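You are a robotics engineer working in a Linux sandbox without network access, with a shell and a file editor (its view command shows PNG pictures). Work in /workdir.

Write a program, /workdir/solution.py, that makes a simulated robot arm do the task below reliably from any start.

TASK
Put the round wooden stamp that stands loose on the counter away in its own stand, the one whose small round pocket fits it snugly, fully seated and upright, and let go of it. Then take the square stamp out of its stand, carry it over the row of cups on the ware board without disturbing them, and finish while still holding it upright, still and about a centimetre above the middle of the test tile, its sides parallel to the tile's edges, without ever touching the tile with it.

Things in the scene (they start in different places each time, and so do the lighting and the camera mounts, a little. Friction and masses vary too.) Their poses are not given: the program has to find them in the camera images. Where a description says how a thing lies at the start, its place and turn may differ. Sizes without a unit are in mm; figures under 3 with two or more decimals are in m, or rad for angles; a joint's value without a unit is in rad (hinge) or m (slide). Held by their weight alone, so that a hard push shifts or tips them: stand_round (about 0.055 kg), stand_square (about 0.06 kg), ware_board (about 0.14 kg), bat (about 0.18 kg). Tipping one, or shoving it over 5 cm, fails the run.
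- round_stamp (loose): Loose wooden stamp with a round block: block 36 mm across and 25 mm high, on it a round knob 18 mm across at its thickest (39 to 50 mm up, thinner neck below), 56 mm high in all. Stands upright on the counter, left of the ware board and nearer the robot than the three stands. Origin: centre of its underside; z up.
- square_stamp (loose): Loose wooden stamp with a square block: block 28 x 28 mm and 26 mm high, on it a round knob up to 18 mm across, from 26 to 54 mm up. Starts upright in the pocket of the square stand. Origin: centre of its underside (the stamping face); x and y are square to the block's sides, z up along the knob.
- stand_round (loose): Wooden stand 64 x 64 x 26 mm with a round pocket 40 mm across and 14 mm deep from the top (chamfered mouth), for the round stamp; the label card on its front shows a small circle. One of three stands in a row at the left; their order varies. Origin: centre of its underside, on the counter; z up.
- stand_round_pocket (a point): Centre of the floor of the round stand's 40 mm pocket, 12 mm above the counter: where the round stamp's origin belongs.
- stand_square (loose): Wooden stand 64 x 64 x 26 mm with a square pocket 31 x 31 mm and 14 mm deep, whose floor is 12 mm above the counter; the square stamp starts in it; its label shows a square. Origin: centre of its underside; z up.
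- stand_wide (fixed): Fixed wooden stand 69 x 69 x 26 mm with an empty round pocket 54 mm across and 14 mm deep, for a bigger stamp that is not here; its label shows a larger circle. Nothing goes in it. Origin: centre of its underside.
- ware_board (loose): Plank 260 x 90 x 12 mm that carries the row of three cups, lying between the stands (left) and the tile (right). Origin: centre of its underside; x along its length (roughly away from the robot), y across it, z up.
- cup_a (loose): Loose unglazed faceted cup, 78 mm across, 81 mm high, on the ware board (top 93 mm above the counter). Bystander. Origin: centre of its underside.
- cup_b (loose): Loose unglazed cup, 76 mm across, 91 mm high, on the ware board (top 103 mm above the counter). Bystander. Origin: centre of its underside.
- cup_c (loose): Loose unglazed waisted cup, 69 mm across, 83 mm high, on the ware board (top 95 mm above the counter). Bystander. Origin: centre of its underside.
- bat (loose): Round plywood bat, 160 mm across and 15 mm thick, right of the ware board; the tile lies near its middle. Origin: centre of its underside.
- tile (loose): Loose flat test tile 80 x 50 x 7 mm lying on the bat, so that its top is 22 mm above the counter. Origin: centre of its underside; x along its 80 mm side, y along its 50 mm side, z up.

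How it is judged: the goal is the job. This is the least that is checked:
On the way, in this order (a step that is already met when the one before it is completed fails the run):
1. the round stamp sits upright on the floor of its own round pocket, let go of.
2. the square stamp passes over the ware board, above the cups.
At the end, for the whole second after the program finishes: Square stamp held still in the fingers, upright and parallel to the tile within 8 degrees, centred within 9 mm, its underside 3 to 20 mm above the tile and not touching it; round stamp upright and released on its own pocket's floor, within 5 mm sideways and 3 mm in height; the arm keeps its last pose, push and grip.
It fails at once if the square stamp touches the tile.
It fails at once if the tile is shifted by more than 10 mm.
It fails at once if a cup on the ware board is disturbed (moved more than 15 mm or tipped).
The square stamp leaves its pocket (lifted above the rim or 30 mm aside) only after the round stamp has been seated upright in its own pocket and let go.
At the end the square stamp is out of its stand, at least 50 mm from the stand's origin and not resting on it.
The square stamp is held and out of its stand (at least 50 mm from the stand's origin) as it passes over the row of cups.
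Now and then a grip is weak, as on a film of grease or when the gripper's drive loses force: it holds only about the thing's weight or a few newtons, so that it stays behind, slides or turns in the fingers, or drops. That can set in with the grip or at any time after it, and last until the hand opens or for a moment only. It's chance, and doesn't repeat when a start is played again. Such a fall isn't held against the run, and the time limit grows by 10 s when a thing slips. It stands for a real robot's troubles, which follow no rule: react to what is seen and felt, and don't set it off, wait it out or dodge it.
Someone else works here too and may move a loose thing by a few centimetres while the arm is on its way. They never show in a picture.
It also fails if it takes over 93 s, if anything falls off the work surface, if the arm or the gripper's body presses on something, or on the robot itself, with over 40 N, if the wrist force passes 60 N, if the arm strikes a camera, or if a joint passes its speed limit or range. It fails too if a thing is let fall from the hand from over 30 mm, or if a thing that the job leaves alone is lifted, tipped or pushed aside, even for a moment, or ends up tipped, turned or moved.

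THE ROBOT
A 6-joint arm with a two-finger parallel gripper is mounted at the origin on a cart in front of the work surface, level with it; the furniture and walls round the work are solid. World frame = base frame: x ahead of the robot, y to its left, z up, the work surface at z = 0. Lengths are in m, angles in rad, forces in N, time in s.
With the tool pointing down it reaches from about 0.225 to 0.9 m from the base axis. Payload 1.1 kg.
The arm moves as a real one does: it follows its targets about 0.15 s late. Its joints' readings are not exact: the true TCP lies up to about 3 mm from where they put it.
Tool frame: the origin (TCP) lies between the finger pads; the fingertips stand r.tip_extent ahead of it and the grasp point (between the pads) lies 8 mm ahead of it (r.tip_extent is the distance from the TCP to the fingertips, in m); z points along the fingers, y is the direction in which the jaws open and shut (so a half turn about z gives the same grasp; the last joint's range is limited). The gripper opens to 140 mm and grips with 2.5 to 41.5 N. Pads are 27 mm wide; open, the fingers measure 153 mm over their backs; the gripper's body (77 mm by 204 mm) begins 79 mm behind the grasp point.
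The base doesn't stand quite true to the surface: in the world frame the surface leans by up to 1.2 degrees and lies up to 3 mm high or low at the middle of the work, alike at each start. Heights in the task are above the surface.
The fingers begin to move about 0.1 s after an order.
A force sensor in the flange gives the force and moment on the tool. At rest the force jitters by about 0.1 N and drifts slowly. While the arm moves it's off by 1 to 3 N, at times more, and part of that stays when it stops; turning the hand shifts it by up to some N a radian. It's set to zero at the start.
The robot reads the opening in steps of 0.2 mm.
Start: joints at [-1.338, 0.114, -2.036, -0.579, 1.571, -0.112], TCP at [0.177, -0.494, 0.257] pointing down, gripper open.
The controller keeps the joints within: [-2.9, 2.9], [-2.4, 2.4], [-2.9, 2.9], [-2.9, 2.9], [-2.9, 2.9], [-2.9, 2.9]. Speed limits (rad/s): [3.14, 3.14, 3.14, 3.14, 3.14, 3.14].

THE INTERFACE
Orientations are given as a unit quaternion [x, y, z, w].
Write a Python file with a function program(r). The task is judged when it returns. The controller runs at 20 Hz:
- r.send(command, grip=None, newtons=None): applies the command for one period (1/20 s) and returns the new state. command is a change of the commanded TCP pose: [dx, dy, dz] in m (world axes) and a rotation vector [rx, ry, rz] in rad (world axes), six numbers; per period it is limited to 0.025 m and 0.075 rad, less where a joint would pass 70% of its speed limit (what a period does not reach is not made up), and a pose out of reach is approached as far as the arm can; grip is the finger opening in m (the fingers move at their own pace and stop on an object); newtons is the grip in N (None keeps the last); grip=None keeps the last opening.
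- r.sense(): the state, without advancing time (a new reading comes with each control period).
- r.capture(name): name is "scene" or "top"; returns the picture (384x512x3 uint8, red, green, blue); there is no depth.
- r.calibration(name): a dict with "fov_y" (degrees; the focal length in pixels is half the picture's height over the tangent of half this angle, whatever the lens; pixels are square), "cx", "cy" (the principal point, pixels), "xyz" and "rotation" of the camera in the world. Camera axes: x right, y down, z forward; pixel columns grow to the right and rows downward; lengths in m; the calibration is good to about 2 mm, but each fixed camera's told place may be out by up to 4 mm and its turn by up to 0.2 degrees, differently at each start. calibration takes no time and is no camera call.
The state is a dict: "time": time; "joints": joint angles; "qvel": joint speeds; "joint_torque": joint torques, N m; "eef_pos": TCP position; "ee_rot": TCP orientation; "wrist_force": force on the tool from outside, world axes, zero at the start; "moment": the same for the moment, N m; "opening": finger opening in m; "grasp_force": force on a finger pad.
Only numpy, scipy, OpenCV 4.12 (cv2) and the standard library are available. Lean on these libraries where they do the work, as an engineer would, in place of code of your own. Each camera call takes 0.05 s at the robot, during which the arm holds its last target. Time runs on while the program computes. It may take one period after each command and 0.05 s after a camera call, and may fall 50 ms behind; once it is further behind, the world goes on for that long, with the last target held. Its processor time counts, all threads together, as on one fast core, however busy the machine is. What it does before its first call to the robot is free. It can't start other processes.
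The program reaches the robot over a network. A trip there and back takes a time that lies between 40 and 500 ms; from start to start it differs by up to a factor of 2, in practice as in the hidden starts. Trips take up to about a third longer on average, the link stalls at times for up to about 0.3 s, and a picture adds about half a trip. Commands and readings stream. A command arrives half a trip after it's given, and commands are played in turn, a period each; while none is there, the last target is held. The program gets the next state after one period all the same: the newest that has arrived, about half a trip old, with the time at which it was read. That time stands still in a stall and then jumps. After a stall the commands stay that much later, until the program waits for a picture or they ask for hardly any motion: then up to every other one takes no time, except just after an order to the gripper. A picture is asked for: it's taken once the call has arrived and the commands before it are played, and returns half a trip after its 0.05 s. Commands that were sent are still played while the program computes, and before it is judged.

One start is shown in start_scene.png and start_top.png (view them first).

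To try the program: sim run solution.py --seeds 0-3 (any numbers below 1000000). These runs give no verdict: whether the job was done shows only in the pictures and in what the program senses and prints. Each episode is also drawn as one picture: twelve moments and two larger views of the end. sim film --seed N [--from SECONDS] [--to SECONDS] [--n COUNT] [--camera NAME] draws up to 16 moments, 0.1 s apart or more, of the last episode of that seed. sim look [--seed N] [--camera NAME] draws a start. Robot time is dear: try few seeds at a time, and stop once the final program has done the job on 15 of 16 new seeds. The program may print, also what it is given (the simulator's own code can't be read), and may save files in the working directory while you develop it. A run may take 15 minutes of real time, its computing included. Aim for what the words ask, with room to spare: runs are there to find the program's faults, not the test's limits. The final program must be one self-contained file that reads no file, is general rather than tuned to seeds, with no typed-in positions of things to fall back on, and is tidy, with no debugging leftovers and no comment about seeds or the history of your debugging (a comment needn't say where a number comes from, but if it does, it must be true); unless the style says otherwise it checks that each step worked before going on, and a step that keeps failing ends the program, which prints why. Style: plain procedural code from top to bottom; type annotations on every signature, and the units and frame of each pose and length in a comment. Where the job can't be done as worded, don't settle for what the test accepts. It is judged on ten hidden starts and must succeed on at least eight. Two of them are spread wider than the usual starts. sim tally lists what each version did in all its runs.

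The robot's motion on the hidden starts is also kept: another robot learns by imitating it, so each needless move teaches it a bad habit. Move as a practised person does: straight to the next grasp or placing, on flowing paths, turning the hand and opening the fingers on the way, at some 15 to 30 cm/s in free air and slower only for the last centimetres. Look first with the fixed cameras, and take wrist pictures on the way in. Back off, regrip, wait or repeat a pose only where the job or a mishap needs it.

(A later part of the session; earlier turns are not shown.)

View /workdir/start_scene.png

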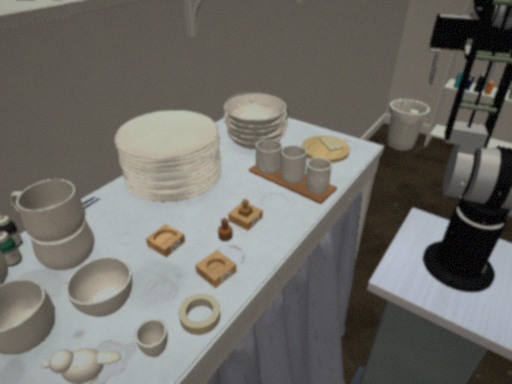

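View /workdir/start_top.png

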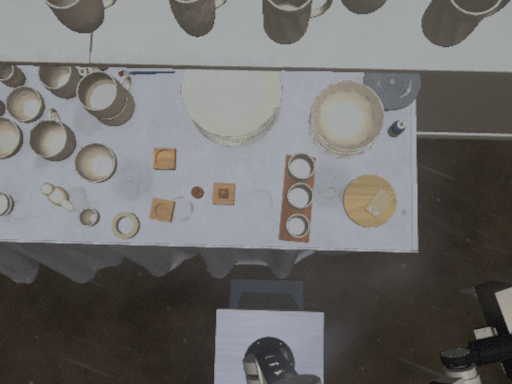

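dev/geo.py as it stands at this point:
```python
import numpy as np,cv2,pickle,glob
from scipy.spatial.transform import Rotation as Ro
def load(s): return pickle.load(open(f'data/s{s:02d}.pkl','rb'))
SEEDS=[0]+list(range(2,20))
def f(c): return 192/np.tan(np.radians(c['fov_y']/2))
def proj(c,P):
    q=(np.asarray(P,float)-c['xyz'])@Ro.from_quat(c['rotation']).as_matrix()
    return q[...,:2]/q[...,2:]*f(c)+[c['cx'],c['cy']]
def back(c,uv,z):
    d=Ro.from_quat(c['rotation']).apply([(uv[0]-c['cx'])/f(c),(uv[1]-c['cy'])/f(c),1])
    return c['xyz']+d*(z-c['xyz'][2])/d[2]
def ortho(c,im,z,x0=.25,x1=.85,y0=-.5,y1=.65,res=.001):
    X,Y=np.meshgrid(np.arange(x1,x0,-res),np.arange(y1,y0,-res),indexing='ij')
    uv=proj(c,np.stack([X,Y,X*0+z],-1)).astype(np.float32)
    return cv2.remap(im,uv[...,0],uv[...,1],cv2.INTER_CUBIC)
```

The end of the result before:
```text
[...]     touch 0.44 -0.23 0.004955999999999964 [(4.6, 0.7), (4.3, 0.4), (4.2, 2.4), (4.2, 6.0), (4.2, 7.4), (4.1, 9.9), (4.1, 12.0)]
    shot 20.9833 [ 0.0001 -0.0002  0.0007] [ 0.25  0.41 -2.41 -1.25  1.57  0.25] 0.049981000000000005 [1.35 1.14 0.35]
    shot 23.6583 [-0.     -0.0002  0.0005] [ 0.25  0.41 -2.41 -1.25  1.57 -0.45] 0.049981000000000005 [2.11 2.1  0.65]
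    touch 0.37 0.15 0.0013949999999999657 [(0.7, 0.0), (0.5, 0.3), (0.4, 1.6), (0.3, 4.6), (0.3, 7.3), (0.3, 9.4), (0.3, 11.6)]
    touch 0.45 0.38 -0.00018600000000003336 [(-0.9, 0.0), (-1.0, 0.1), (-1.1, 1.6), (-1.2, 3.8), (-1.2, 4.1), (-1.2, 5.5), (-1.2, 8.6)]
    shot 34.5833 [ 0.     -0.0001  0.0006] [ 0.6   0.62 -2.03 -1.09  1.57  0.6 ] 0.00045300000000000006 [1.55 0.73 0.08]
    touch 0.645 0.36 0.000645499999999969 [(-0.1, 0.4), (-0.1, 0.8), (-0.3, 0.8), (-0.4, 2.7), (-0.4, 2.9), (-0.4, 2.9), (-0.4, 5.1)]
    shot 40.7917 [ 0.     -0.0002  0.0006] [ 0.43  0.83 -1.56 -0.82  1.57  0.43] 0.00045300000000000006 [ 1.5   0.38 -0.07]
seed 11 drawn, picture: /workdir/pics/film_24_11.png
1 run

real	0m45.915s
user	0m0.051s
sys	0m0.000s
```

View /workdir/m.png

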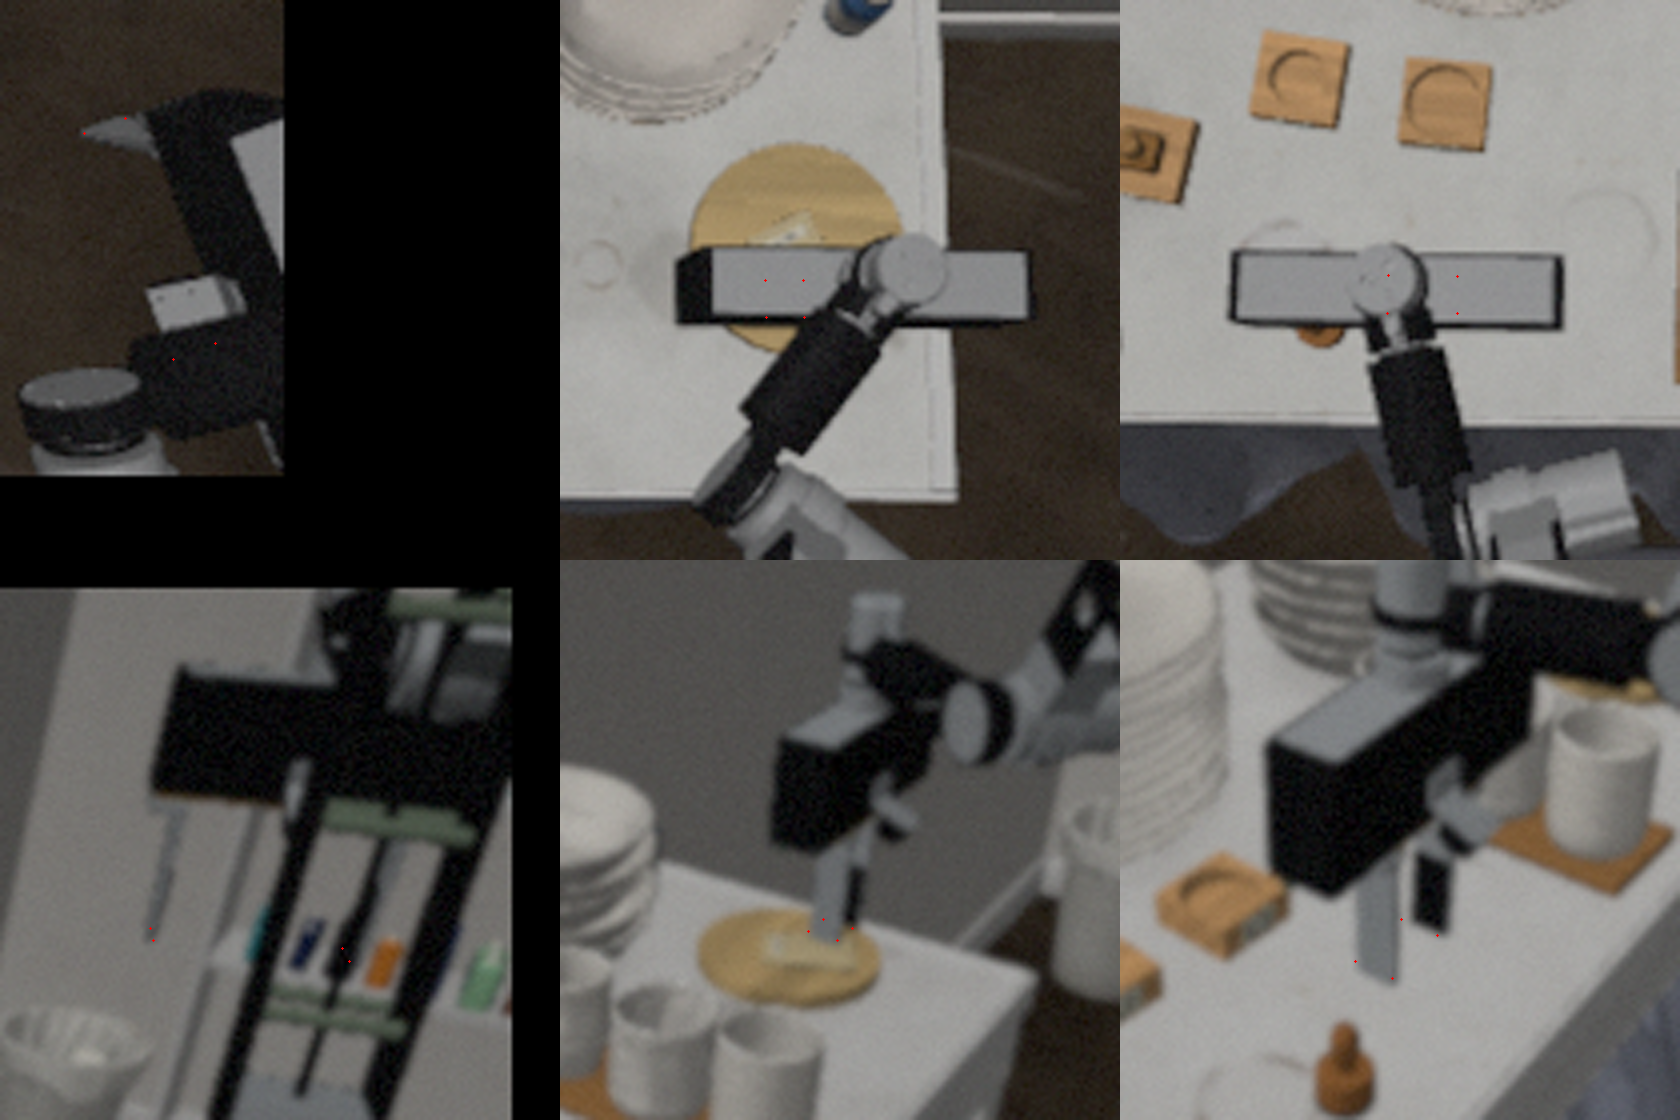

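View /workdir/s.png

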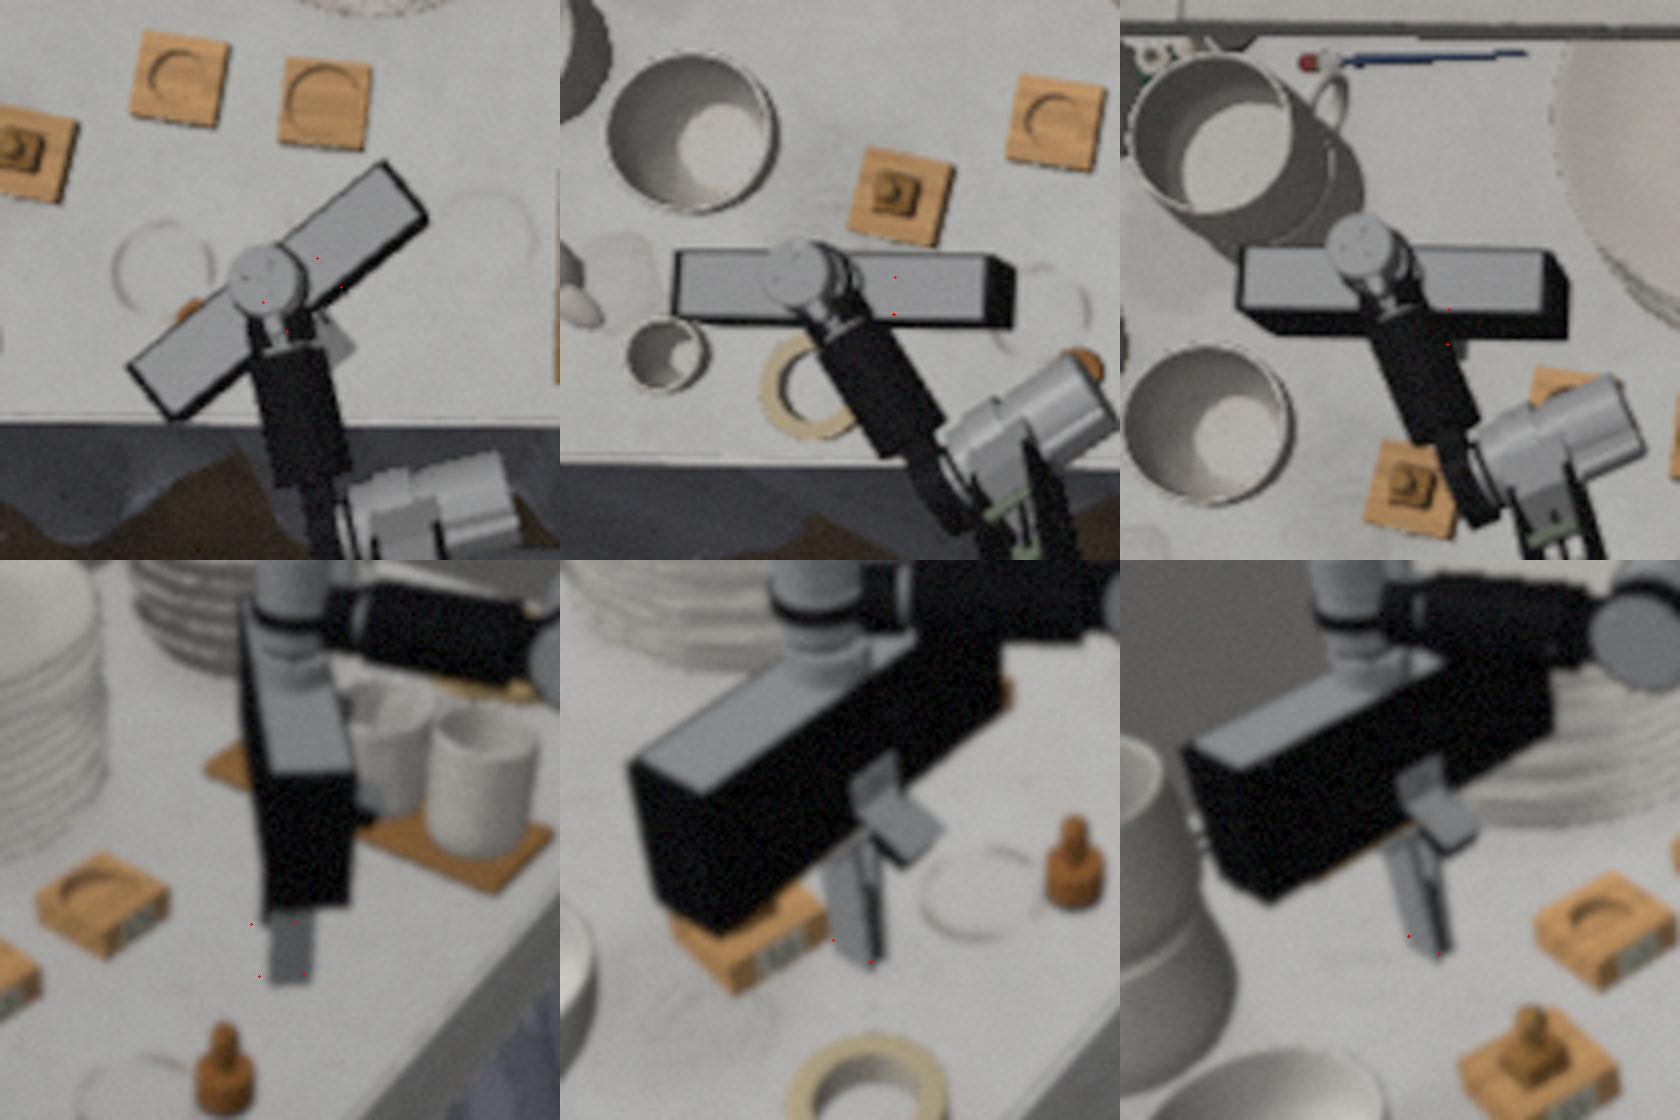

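```bash
cd /workdir; python3 - <<'E'
import sys;sys.path.insert(0,'dev')
from geo import *
T=[]
for s in SEEDS+[0]:
    d=load(s);im=ortho(d['cal']['top'],d['top'][0],.025,.35,.6,-.42,-.15)
    f_=im.astype(np.float32)+1
    b=f_[...,2]/f_[...,0]; g=f_[...,1]/f_[...,0]
    m=b<.66
    vis=lambda a,k:cv2.cvtColor(np.clip((a-np.median(a[m]))*k+100,0,255).astype(np.uint8),cv2.COLOR_GRAY2BGR)
    T.append(cv2.resize(np.hstack([im[...,::-1],vis(b,700),vis(g,1200)]),None,fx=.6,fy=.6))
cv2.imwrite('m.png',np.vstack([np.hstack(T[i:i+4]) for i in range(0,20,4)]))
E
sim film --seed 11 --from 34 --to 34.5 --n 1; sim look --seed 11 --camera wrist
```

View /workdir/m.png

```text
picture: /workdir/pics/part_0_11.png
refused: cameras: scene, top
```

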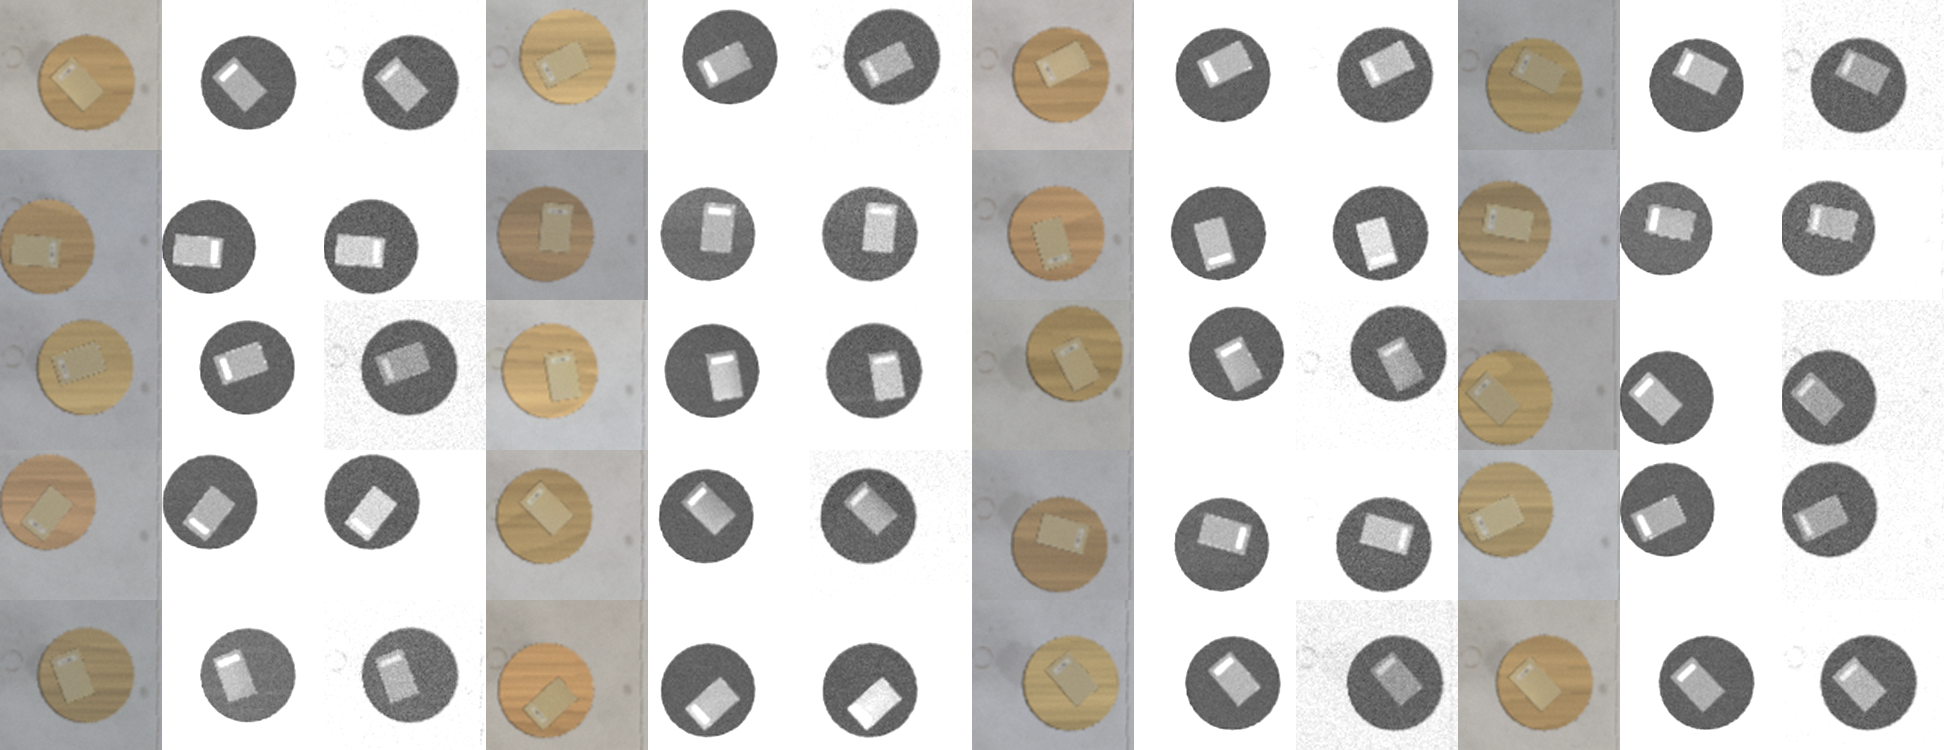

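```bash
cd /workdir; python3 - <<'E'
import cv2,numpy as np
a=cv2.imread('pics/part_0_11.png');print(a.shape)
b=cv2.imread('pics/film_24_11.png');c=cv2.imread('pics/film_23_12.png');print(b.shape)
f=lambda x:cv2.resize(x,None,fx=4,fy=4,interpolation=cv2.INTER_CUBIC)
cv2.imwrite('m.png',np.hstack([f(b[820:1060,680:920]),f(c[820:1060,740:980])]))
E
```

View /workdir/m.png

```text
(450, 1200, 3)
(1125, 1200, 3)
```

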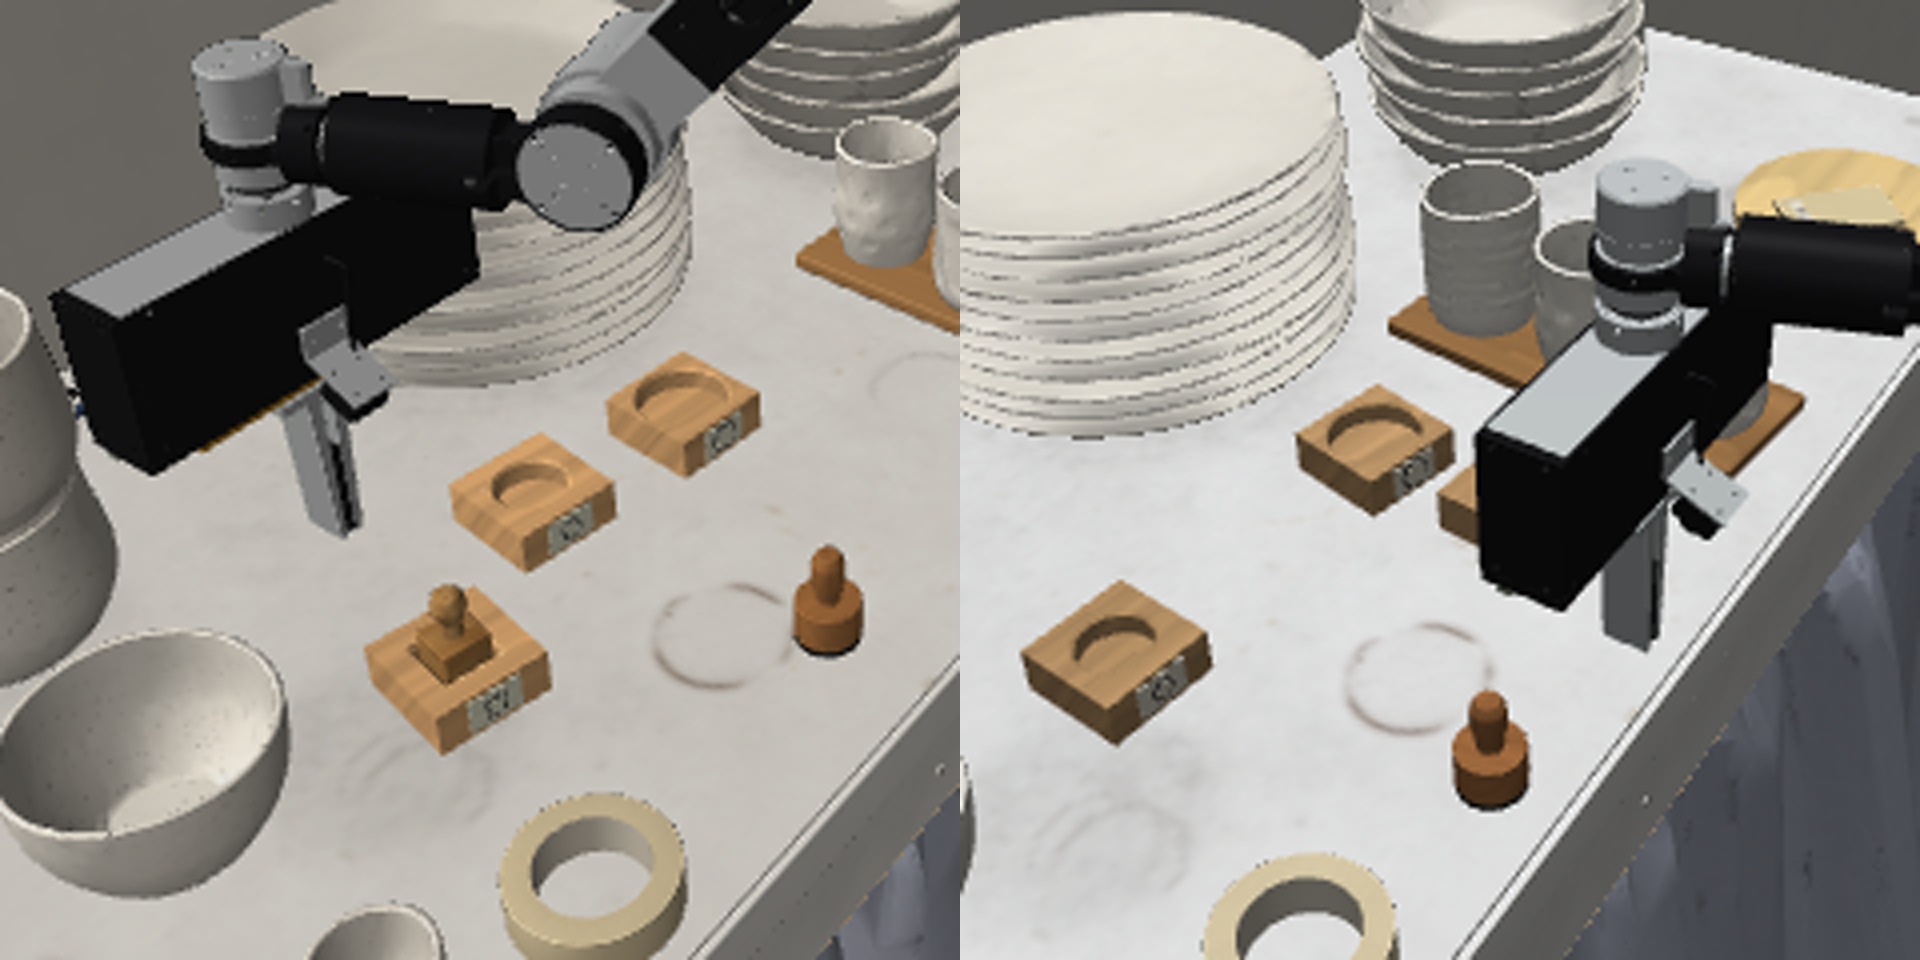

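```bash
cd /workdir; cat > dev/v1.py <<'E'
from dataclasses import dataclass, field
from typing import Any, NamedTuple

import cv2
import numpy as np
from scipy.optimize import least_squares
from scipy.spatial.transform import Rotation

Array = np.ndarray
cv2.setNumThreads(1)

BOX, CYLINDER, BALL = 0, 2, 3  # the number of round axes of a solid


class Solid(NamedTuple):
    kind: int
    paint: str  # solids of one paint share a colour; "hidden" masks pixels; "pocket" is hollow
    centre: Array  # m, in its thing's frame
    half: Array  # half sizes, m


class Pose(NamedTuple):
    pos: Array  # m, world frame
    rot: Array  # 3x3, own axes to world axes


class Camera(NamedTuple):
    pose: Pose
    focal: float  # pixels
    centre: Array  # principal point, pixels
    blur: float  # pixels


def solid(kind: int, paint: str, length: float, width: float, z0: float, z1: float,
          x: float = 0, y: float = 0) -> Solid:
    """A solid from sizes in mm, in its thing's frame: centred on (x, y), from z0 to z1."""
    return Solid(kind, paint, np.array([x, y, (z0 + z1) / 2]) / 1000,
                 np.array([length, width, z1 - z0]) / 2000)


def stand(side: float, kind: int, pocket: float) -> list[Solid]:
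    return [solid(BOX, "stand", side, side, 0, 26), solid(kind, "pocket", pocket, pocket, 12, 27),
            solid(BOX, "label", 1, 30, 3, 23, x=-side / 2)]


SHAPES = {
    "round_stamp": [solid(CYLINDER, "rubber", 36, 36, 0, 3), solid(CYLINDER, "stamp", 36, 36, 3, 25),
                    solid(CYLINDER, "stamp", 14, 14, 25, 40), solid(BALL, "stamp", 18, 18, 32, 56)],
    "square_stamp": [solid(BOX, "rubber", 28, 28, 0, 3), solid(BOX, "stamp", 28, 28, 3, 26),
                     solid(CYLINDER, "stamp", 11, 11, 26, 40), solid(BALL, "stamp", 18, 18, 36, 54)],
    "stand_round": stand(64, CYLINDER, 41),
    "stand_square": stand(64, BOX, 31),
    "stand_wide": stand(69, CYLINDER, 55),
    "bat": [solid(CYLINDER, "bat", 160, 160, 0, 15)],
    "tile": [solid(BOX, "tile", 80, 50, 0, 7), solid(BOX, "left end", 12, 36, 7, 7.2, x=-29),
             solid(BOX, "right end", 12, 36, 7, 7.2, x=29)],
    "ware_board": [solid(BOX, "hidden", 250, 78, 12, 103)],
}
Body = tuple[str, list[Solid], Pose]
SUBPIXELS = np.array([[-3, -1], [1, -3], [3, 1], [-1, 3]]) / 8
CORNERS = np.array([[x, y, z] for x in (-1, 1) for y in (-1, 1) for z in (-1, 1)])


def project(cam: Camera, points: Array) -> Array:
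    local = (points - cam.pose.pos) @ cam.pose.rot
    return local[..., :2] / local[..., 2:] * cam.focal + cam.centre


def rays(cam: Camera, pixels: Array) -> Array:
    flat = (pixels - cam.centre) / cam.focal
    return flat @ cam.pose.rot[:, :2].T + cam.pose.rot[:, 2]


def bounds(cam: Camera, solids: list[Solid], pose: Pose, margin: int) -> Array:
    corners = np.concatenate([s.centre + CORNERS * s.half for s in solids])
    pixels = project(cam, corners @ pose.rot.T + pose.pos)
    return np.clip([pixels.min(0) - margin, pixels.max(0) + margin + 2], 0, [512, 384]).astype(int)


def cross_solid(s: Solid, eye: Array, dirs: Array, leaving: bool) -> tuple[Array, Array, Array]:
    """dirs 3xN"""
    o, d = (eye - s.centre) / s.half, dirs / s.half[:, None]
    groups = [slice(0, s.kind)][:s.kind] + [slice(i, i + 1) for i in range(s.kind, 3)]
    near, far = [], []
    for g in groups:
        a = (d[g] ** 2).sum(0) + 1e-12
        middle = -(o[g] @ d[g]) / a
        with np.errstate(invalid="ignore"):
            reach = np.sqrt(middle ** 2 - (o[g] @ o[g] - 1) / a)
        near.append(middle - reach)
        far.append(middle + reach)
    enter, leave = np.max(near, 0), np.min(far, 0)
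    t = leave if leaving else enter
    normal = o[:, None] + d * t
    for g, face in zip(groups, far if leaving else near):
        normal[g] *= face == t
    return enter, leave, -normal if leaving else normal


def draw(cam, box, dirs, bodies, paints, under=None):
    shape = dirs.shape[1:]
    depth, paint, normal = ([a.copy() for a in under] if under else
                            (np.full(shape, np.inf), np.zeros(shape, int), np.zeros((3, *shape))))
    for name, solids, pose in bodies:
        eye = (cam.pose.pos - pose.pos) @ pose.rot
        for i, s in enumerate(solids):
            (u0, v0), (u1, v1) = np.clip(bounds(cam, [s], pose, 0), box[0], box[1]) - box[0]
            if u0 == u1 or v0 == v1:
                continue
            part = np.s_[..., v0:v1, u0:u1]
            size = depth[part].shape
            hollow = s.paint == "pocket"
            enter, leave, n = cross_solid(s, eye, pose.rot.T @ dirs[part].reshape(3, -1), hollow)
            enter, leave = enter.reshape(size), leave.reshape(size)
            hit = (enter < leave) & (enter < depth[part])
            if hollow:
                hit &= depth[part] < leave
            np.copyto(depth[part], leave if hollow else enter, where=hit)
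            np.copyto(normal[part], (pose.rot @ n).reshape(3, *size), where=hit)
            key = "hidden" if s.paint == "hidden" else name + s.paint
            paint[part][hit] = paints.setdefault(key, len(paints))
    return depth, paint, normal


def compare(cam, image, empty, layer, paints):
    _, paint, normal = layer
    h, w = paint.shape[1:]
    n = len(paints)
    slot = (np.arange(h * w).reshape(h, w) * n + paint).ravel()
    cover = np.stack([np.bincount(slot, k, h * w * n) for k in (None, *normal.reshape(3, -1))], -1, dtype=np.float32)
    cover = cv2.GaussianBlur(cover.reshape(h, w, n * 4) / 4, (5, 5), cam.blur).reshape(h * w, n * 4)
    seen = np.clip(1 - 4 * cover[:, 4:5], 0, 1)
    target, basis = image.reshape(-1, 3) - cover[:, :1] * empty.reshape(-1, 3), cover[:, 8:]
    weight = seen
    for _ in range(2):
        weighted = (basis * weight).T
        colours = np.linalg.solve(weighted @ basis + 1e-2 * np.eye(basis.shape[1], dtype=np.float32), weighted @ target)
        error = (target - basis @ colours) * seen
        damping = 1 / (1 + (error ** 2).mean(1, keepdims=True) / 15 ** 2)
        weight = seen * damping
    return (error * np.sqrt(damping)), error


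def fit(cam, image, empty, movers, others, steps, iters=8, dbg=None):
    """steps: rows of twists [dx,dy,dz,rx,ry,rz] world"""
    boxes = np.array([bounds(cam, [s for s in solids if s.paint != "hidden"], pose, 4) for _, solids, pose in movers])
    box = np.array([boxes[:, 0].min(0), boxes[:, 1].max(0)])
    (u0, v0), (u1, v1) = box
    grid = np.stack(np.meshgrid(np.arange(u0, u1), np.arange(v0, v1)), -1)
    dirs = np.moveaxis(rays(cam, grid + SUBPIXELS[:, None, None]), -1, 0).copy()
    paints = {"empty": 0, "hidden": 1}
    still = draw(cam, box, dirs, others, paints)
    image, empty = image[v0:v1, u0:u1].astype(np.float32), empty[v0:v1, u0:u1].astype(np.float32)
    pivot = movers[0][2].pos

    def moved(x):
        twist = x @ steps
        turn = Rotation.from_rotvec(twist[3:]).as_matrix()
        return [(n, s, Pose(pivot + twist[:3] + turn @ (p.pos - pivot), turn @ p.rot)) for n, s, p in movers]

    def errors(x):
        return compare(cam, image, empty, draw(cam, box, dirs, moved(x), paints, still), paints)[0].ravel()

    def slopes(x):
        return np.stack([errors(x + e) - errors(x - e) for e in np.eye(len(x)) / 2], 1)

    if iters:
        result = least_squares(errors, np.zeros(len(steps)), slopes, xtol=0.05, ftol=2e-3, max_nfev=iters)
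        x, cost = result.x, result.cost
    else:
        x = np.zeros(len(steps)); cost = .5*(errors(x)**2).sum()
    if dbg is not None:
        e = compare(cam, image, empty, draw(cam, box, dirs, moved(x), paints, still), paints)[1].reshape(image.shape)
        dbg.append((image, image - e, 128 + 3 * e))
    return moved(x)[0][2], cost
E
cat > dev/t1.py <<'E'
import sys,time;sys.path.insert(0,'dev')
from v1 import *
import geo
def mkcam(c,blur): return Camera(Pose(c['xyz'],Rotation.from_quat(c['rotation']).as_matrix()),geo.f(c),np.array([c['cx'],c['cy']]),blur)
def Rz(a): return Rotation.from_euler('z',a).as_matrix()
def sheet(dbg,fn,cols=6,S=150):
    T=[np.vstack([cv2.resize(np.clip(a,0,255).astype(np.uint8),(S,S),interpolation=cv2.INTER_NEAREST) for a in d]) for d in dbg]
    T+=[T[0]*0]*(-len(T)%cols)
    cv2.imwrite(fn,np.vstack([np.hstack(T[i:i+cols]) for i in range(0,len(T),cols)])[...,::-1])
if __name__=='__main__':
  dbg=[]
  for s in geo.SEEDS[:6]:
    d=geo.load(s);cams={'top':mkcam(d['cal']['top'],.5),'scene':mkcam(d['cal']['scene'],.9)}
    E={}
    for n in cams:
        im=d[n][0].astype(np.float32); m=(im[...,2]<.7*im[...,0]).astype(np.uint8)
        E[n]=cv2.inpaint(d[n][0],cv2.dilate(m,np.ones((7,7))),2,cv2.INPAINT_TELEA)
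    o=geo.ortho(d['cal']['top'],d['top'][0],.022,.35,.66,.0,.46,.002).astype(np.float32)
    m=(o[...,2]<.62*o[...,0]).astype(np.uint8)
    for c in cv2.findContours(m,0,1)[0]:
        (u,v),(w,h),a=cv2.minAreaRect(c); p=np.array([.66-v*.002,.46-u*.002,0]);yaw=-np.radians((a+45)%90-45)
        if 14<w<24 and 14<h<24: names=['round_stamp']
        elif 28<w<40 and 28<h<40: names=['stand_round','stand_square','stand_wide']
        else: continue
        for name in names:
          out=[]
          for n in cams:
            mv=[(name,SHAPES[name],Pose(p,Rz(yaw)))]
            if name=='stand_square': mv.append(('square_stamp',SHAPES['square_stamp'],Pose(p+[0,0,.012],Rz(yaw))))
            steps=np.diag([.002,.002,0,0,0,.05])[[0,1,5][:len(names) if len(names)>1 else 2]]
            t=time.process_time();dd=[]
            q,cost=fit(cams[n],d[n][0],E[n],mv,[],steps,dbg=dd)
            out+=[(q.pos[:2]*1000).round(1),round(np.degrees(np.arctan2(q.rot[1,0],q.rot[0,0])),1),int(cost),round(time.process_time()-t,3)]
            if s==0: dbg+=dd
          print(s,name,*out)
  sheet(dbg,'m.png',10)
E
OMP_NUM_THREADS=1 python3 dev/t1.py
```

View /workdir/m.png

```text
0 round_stamp [526.4 109.2] 0.0 11990 0.074 [519.2 108.6] 0.0 34943 0.1
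0 stand_round [507.1 203.5] 18.2 33462 0.135 [499.1 203. ] 18.3 67386 0.202
0 stand_square [507.1 203.5] 18.4 33352 0.138 [499.4 203.3] 18.2 110064 0.353
0 stand_wide [506.3 202.3] 18.6 44349 0.145 [502.4 201.8] 19.5 119316 0.229
0 stand_round [575.6 372.9] -8.4 47496 0.091 [567.  372.9] -8.8 93729 0.278
0 stand_square [575.7 373.1] -8.4 35005 0.176 [566.  373.2] -9.0 79495 0.422
0 stand_wide [573.6 371. ] -8.2 92380 0.102 [572.4 371. ] -10.8 189440 0.239
0 stand_round [608.2 254.5] -8.3 32682 0.078 [599.2 254.4] -8.3 50670 0.233
0 stand_square [608.1 254.5] -8.5 39986 0.151 [607.5 253.6] -8.4 135601 0.115
0 stand_wide [606.4 252.8] -8.6 51969 0.075 [604.  252.4] -11.3 135362 0.262
2 stand_round [512.6 124.2] -6.9 29964 0.079 [505.3 131.2] -7.1 80267 0.232
2 stand_square [512.8 124.2] -6.9 33309 0.161 [505.5 131.2] -7.5 131986 0.422
2 stand_wide [510.9 122.9] -7.0 48069 0.076 [508.6 128.4] -6.2 144145 0.155
2 round_stamp [536.2 309.9] 45.0 15115 0.057 [532.4 312.6] 45.0 108116 0.092
2 stand_round [545.7 219.7] -5.8 44528 0.084 [537.6 225.9] -6.3 132485 0.172
2 stand_square [545.7 219.7] -5.9 36373 0.128 [537.  226.3] -6.5 111457 0.326
2 stand_wide [543.2 217.4] -5.8 82544 0.157 [540.4 222.8] -6.0 196861 0.216
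2 stand_round [557.5 393.2] -4.8 49501 0.068 [550.1 398.6] -5.1 114019 0.239
2 stand_square [557.5 393.2] -4.7 50309 0.177 [549.9 398.6] -5.3 121061 0.522
2 stand_wide [557.7 391.4] -3.6 70796 0.051 [552.1 395.8] -4.9 187796 0.363
3 stand_round [448.5 314.3] 1.3 25935 0.072 [449.7 319.1] 1.6 52169 0.166
3 stand_square [448.7 314.3] 1.2 32956 0.131 [450.1 318.9] 1.5 89878 0.332
3 stand_wide [448.1 312. ] -0.2 58071 0.081 [447.5 316.1] 1.2 161789 0.159
3 stand_round [499.4 114. ] -9.9 37197 0.069 [502.8 116.1] -9.2 64764 0.179
3 stand_square [499.4 114. ] -9.8 38214 0.124 [502.7 116.3] -9.1 92151 0.321
3 stand_wide [498.6 114. ] -9.6 57092 0.083 [499.7 114.4] -8.3 104485 0.161
3 round_stamp [525.2 216.9] 0.0 12891 0.076 [527.4 220.7] 0.0 27917 0.11
3 stand_round [593.1 372.8] 16.4 47623 0.1 [594.5 377.5] 16.8 98530 0.198
3 stand_square [593.  372.8] 16.2 36070 0.173 [593.9 378. ] 17.0 67452 0.327
3 stand_wide [593. 371.] 15.5 100521 0.065 [592.5 374.3] 16.9 182627 0.176
4 round_stamp [443.2 304.9] -26.6 15251 0.082 [443.3 303.7] -26.6 18385 0.066
4 stand_round [450.8 143.4] 3.0 33483 0.044 [452.5 138.2] 4.2 61640 0.115
4 stand_square [450.7 143.3] 2.9 24369 0.106 [452.1 138.7] 4.3 51548 0.163
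4 stand_wide [450.5 143. ] 3.0 72168 0.03 [450.8 136. ] 5.3 114671 0.166
4 stand_round [558.  164.1] -7.5 21571 0.1 [559.8 159.7] -7.4 39232 0.094
4 stand_square [558.  164.1] -7.5 25669 0.112 [559.9 159.6] -7.7 65976 0.172
4 stand_wide [555.7 162.4] -7.1 39131 0.083 [557.2 162.7] -7.0 138893 0.092
4 stand_round [599.5 290.3] 2.1 29987 0.074 [600.  287.7] 2.3 57484 0.105
4 stand_square [599.5 290.2] 2.2 30333 0.106 [600.1 287.7] 2.4 67622 0.233
4 stand_wide [598. 288.] 1.6 41964 0.164 [598.5 288.9] 2.8 121646 0.091
5 stand_round [495.5 141.5] 5.2 34040 0.103 [498.1 139.8] 6.0 85452 0.134
5 stand_square [495.1 141.2] 5.3 23760 0.171 [497.7 140.6] 6.0 111088 0.167
5 stand_wide [493.7 140.1] 5.3 65594 0.074 [495.5 137.4] 6.7 148867 0.091
5 round_stamp [515.2 239.5] -33.7 10489 0.042 [517.2 240.1] -33.7 41178 0.074
5 stand_round [499.7 361.9] 7.6 31836 0.107 [500.  362.9] 8.5 116023 0.111
5 stand_square [499.7 361.6] 7.5 31876 0.144 [499.9 363. ] 8.5 156103 0.226
5 stand_wide [499.1 359.6] 6.7 48142 0.048 [497.9 360.3] 8.6 175964 0.127
5 stand_round [597.3 288.6] -4.1 21805 0.088 [598.2 289.6] -3.8 61320 0.124
5 stand_square [597.5 288.7] -4.1 26895 0.236 [598.6 289.5] -3.7 94813 0.301
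5 stand_wide [594.9 286.2] -4.2 47693 0.15 [595.9 287.1] -3.9 167626 0.142
6 round_stamp [511.4 347.3] 0.0 8341 0.076 [517.2 351.3] 0.0 63570 0.17
6 stand_round [606.7 357.8] 32.7 28555 0.074 [611.7 360.7] 33.2 78794 0.227
6 stand_square [606.6 357.8] 32.7 29420 0.158 [611.5 360.8] 32.8 92874 0.343
6 stand_wide [606.5 356.5] 32.7 43652 0.161 [611.5 358.6] 32.8 90662 0.188
```

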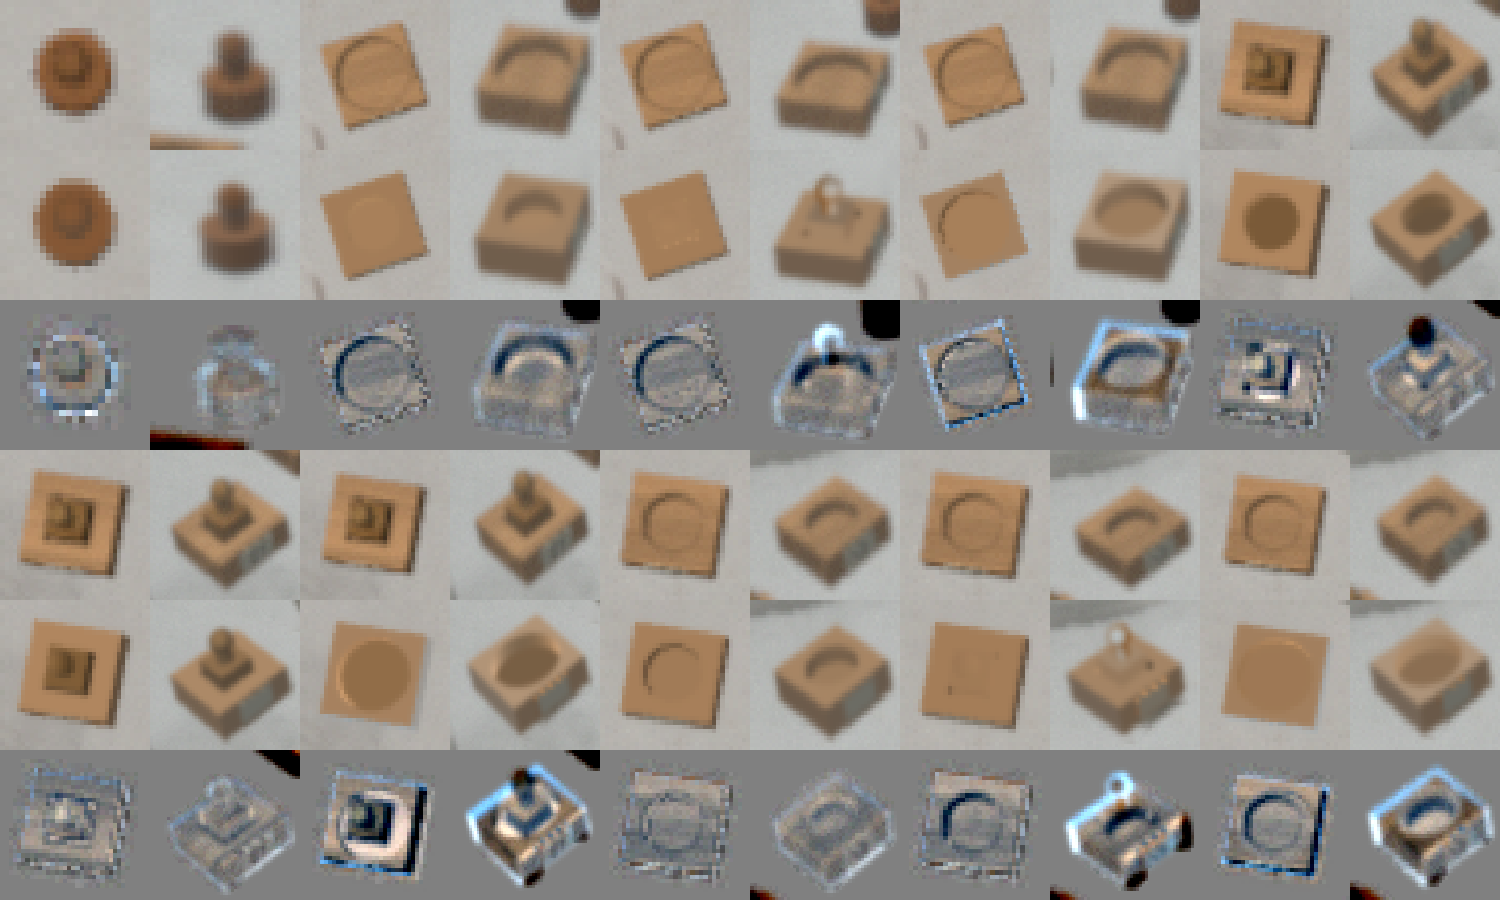

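```bash
cd /workdir; OMP_NUM_THREADS=1 python3 -m cProfile -s tottime dev/t1.py | grep -A22 'function calls'; cat > dev/sp.py <<'E'
import numpy as np,time
def program(r):
    for i in range(10): s=r.send(np.zeros(6))
    t0=s['time'];c=time.process_time();a=np.random.rand(3,5000)
    for i in range(20000): (a**2).sum(0)
    c=time.process_time()-c
    for i in range(10): s=r.send(np.zeros(6))
    print(c,s['time']-t0-.5)
E
sim run dev/sp.py --seeds 0; python3 - <<'E'
import pickle,numpy as np
log,shots,cal=pickle.load(open('data/explore.pkl','rb'))
for s in log[36:125:3]: print(round(s['time'],2),s['eef_pos'].round(4),round(s['opening'],4),round(s['grasp_force'],2),s['wrist_force'].round(1))
E
```

```text
         2523407 function calls (2506925 primitive calls) in 23.023 seconds

   Ordered by: internal time

   ncalls  tottime  percall  cumtime  percall filename:lineno(function)
    16914    4.708    0.000    6.719    0.000 v1.py:80(cross_solid)
     3917    3.229    0.001    6.368    0.002 v1.py:125(compare)
     4025    2.702    0.001   12.728    0.003 v1.py:100(draw)
   123179    1.735    0.000    1.735    0.000 {method 'reduce' of 'numpy.ufunc' objects}
    17054    0.900    0.000    2.300    0.000 v1.py:74(bounds)
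     3917    0.628    0.000    0.628    0.000 {GaussianBlur}
       12    0.622    0.052    0.622    0.052 {inpaint}
    91818    0.495    0.000    0.495    0.000 {method 'reshape' of 'numpy.ndarray' objects}
     7834    0.488    0.000    0.800    0.000 _linalg.py:382(solve)
     4025    0.461    0.000    0.482    0.000 v1.py:156(moved)
     4575    0.458    0.000    0.474    0.000 shape_base.py:380(stack)
    37945    0.439    0.000    0.439    0.000 _methods.py:98(_clip)
    17054    0.364    0.000    0.364    0.000 v1.py:64(project)
    12931    0.278    0.000    0.278    0.000 {method 'copy' of 'numpy.ndarray' objects}
    34376    0.256    0.000    1.020    0.000 fromnumeric.py:69(_wrapreduction)
     7834    0.230    0.000    0.850    0.000 _methods.py:117(_mean)
   120848    0.213    0.000    0.214    0.000 {built-in method builtins.getattr}
    37945    0.169    0.000    1.002    0.000 fromnumeric.py:2241(clip)
seed 0: ran (2.43 s)
  peaks (forces smoothed over 0.04 s; joint_speed as a share of its limit): {'wrist_N': 0.03, 'joint_speed': 0.0}
  printed:
    0.4250340269999997 -5.551115123125783e-17
seed 0 drawn, picture: /workdir/pics/film_25_0.png
1 run
2.63 [ 0.3241 -0.3166  0.2354] 0.1397 0.0 [0.4 0.4 1. ]
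2.83 [ 0.3533 -0.2811  0.2318] 0.1397 0.0 [ 2.1 -1.   1.5]
2.97 [ 0.3709 -0.2595  0.229 ] 0.1397 0.0 [ 1.  -0.5  1.5]
3.13 [ 0.3881 -0.2369  0.2253] 0.1397 0.0 [1.  0.2 0.7]
3.27 [ 0.4006 -0.2216  0.2232] 0.1397 0.0 [ 2.5  0.6 -0.4]
3.42 [ 0.4116 -0.209   0.2217] 0.1397 0.0 [2.5 1.2 0.2]
3.58 [ 0.4183 -0.2018  0.2206] 0.1397 0.0 [1.6 0.3 0.6]
3.72 [ 0.4206 -0.2016  0.2193] 0.1277 0.0 [1.  1.4 0.3]
3.72 [ 0.4206 -0.2016  0.2193] 0.1277 0.0 [1.  1.4 0.3]
4.03 [ 0.4316 -0.2222  0.1888] 0.0619 0.0 [2.6 0.8 0. ]
4.17 [ 0.4334 -0.2272  0.1803] 0.0331 0.0 [0.9 1.1 0.1]
4.33 [ 0.4421 -0.2419  0.165 ] 0.0281 0.0 [ 1.9 -0.3 -0.7]
4.43 [ 0.4479 -0.2541  0.1466] 0.0281 0.0 [ 2.5  2.2 -0.2]
4.64 [ 0.4598 -0.2789  0.1106] 0.0279 0.0 [1.1 1.1 0.5]
5.78 [ 0.47   -0.3002  0.0805] 0.0279 0.0 [1.6 0.7 0. ]
5.93 [ 0.47   -0.3002  0.0805] 0.0279 0.0 [1.6 0.5 0.4]
6.08 [ 0.47   -0.3002  0.0805] 0.0279 0.0 [1.5 0.4 0.4]
6.22 [ 0.4689 -0.3024  0.0807] 0.0279 0.0 [ 2.6  1.  -0.1]
6.38 [ 0.4565 -0.3135  0.0782] 0.0279 0.0 [ 1.8  0.5 -0.6]
6.53 [ 0.4353 -0.3322  0.0737] 0.0279 0.0 [ 1.3  0.9 -0.5]
6.68 [ 0.4123 -0.3527  0.0691] 0.0279 0.0 [ 2.   1.3 -0.1]
6.82 [ 0.393  -0.3701  0.0652] 0.0279 0.0 [ 2.   3.2 -0.7]
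6.98 [ 0.375  -0.3859  0.0615] 0.0279 0.0 [2.5 0.  0.2]
7.12 [ 0.371  -0.3906  0.058 ] 0.0192 0.0 [0.9 1.2 1.4]
7.28 [ 0.3704 -0.3903  0.0388] 0.0012 0.0 [ 2.2  1.5 -0.2]
7.42 [ 0.3696 -0.3892  0.0295] 0.0005 0.0 [ 1.5  0.6 -0. ]
7.53 [ 0.37   -0.3897  0.0299] 0.0005 0.0 [1.8 0.4 0.5]
7.73 [ 0.37   -0.3898  0.03  ] 0.0005 0.0 [1.9 0.5 0.3]
7.87 [ 0.3699 -0.3899  0.0301] 0.0005 0.0 [1.9 0.3 0.1]
8.03 [ 0.3699 -0.3901  0.0302] 0.0005 0.0 [1.4 0.4 0.1]
```

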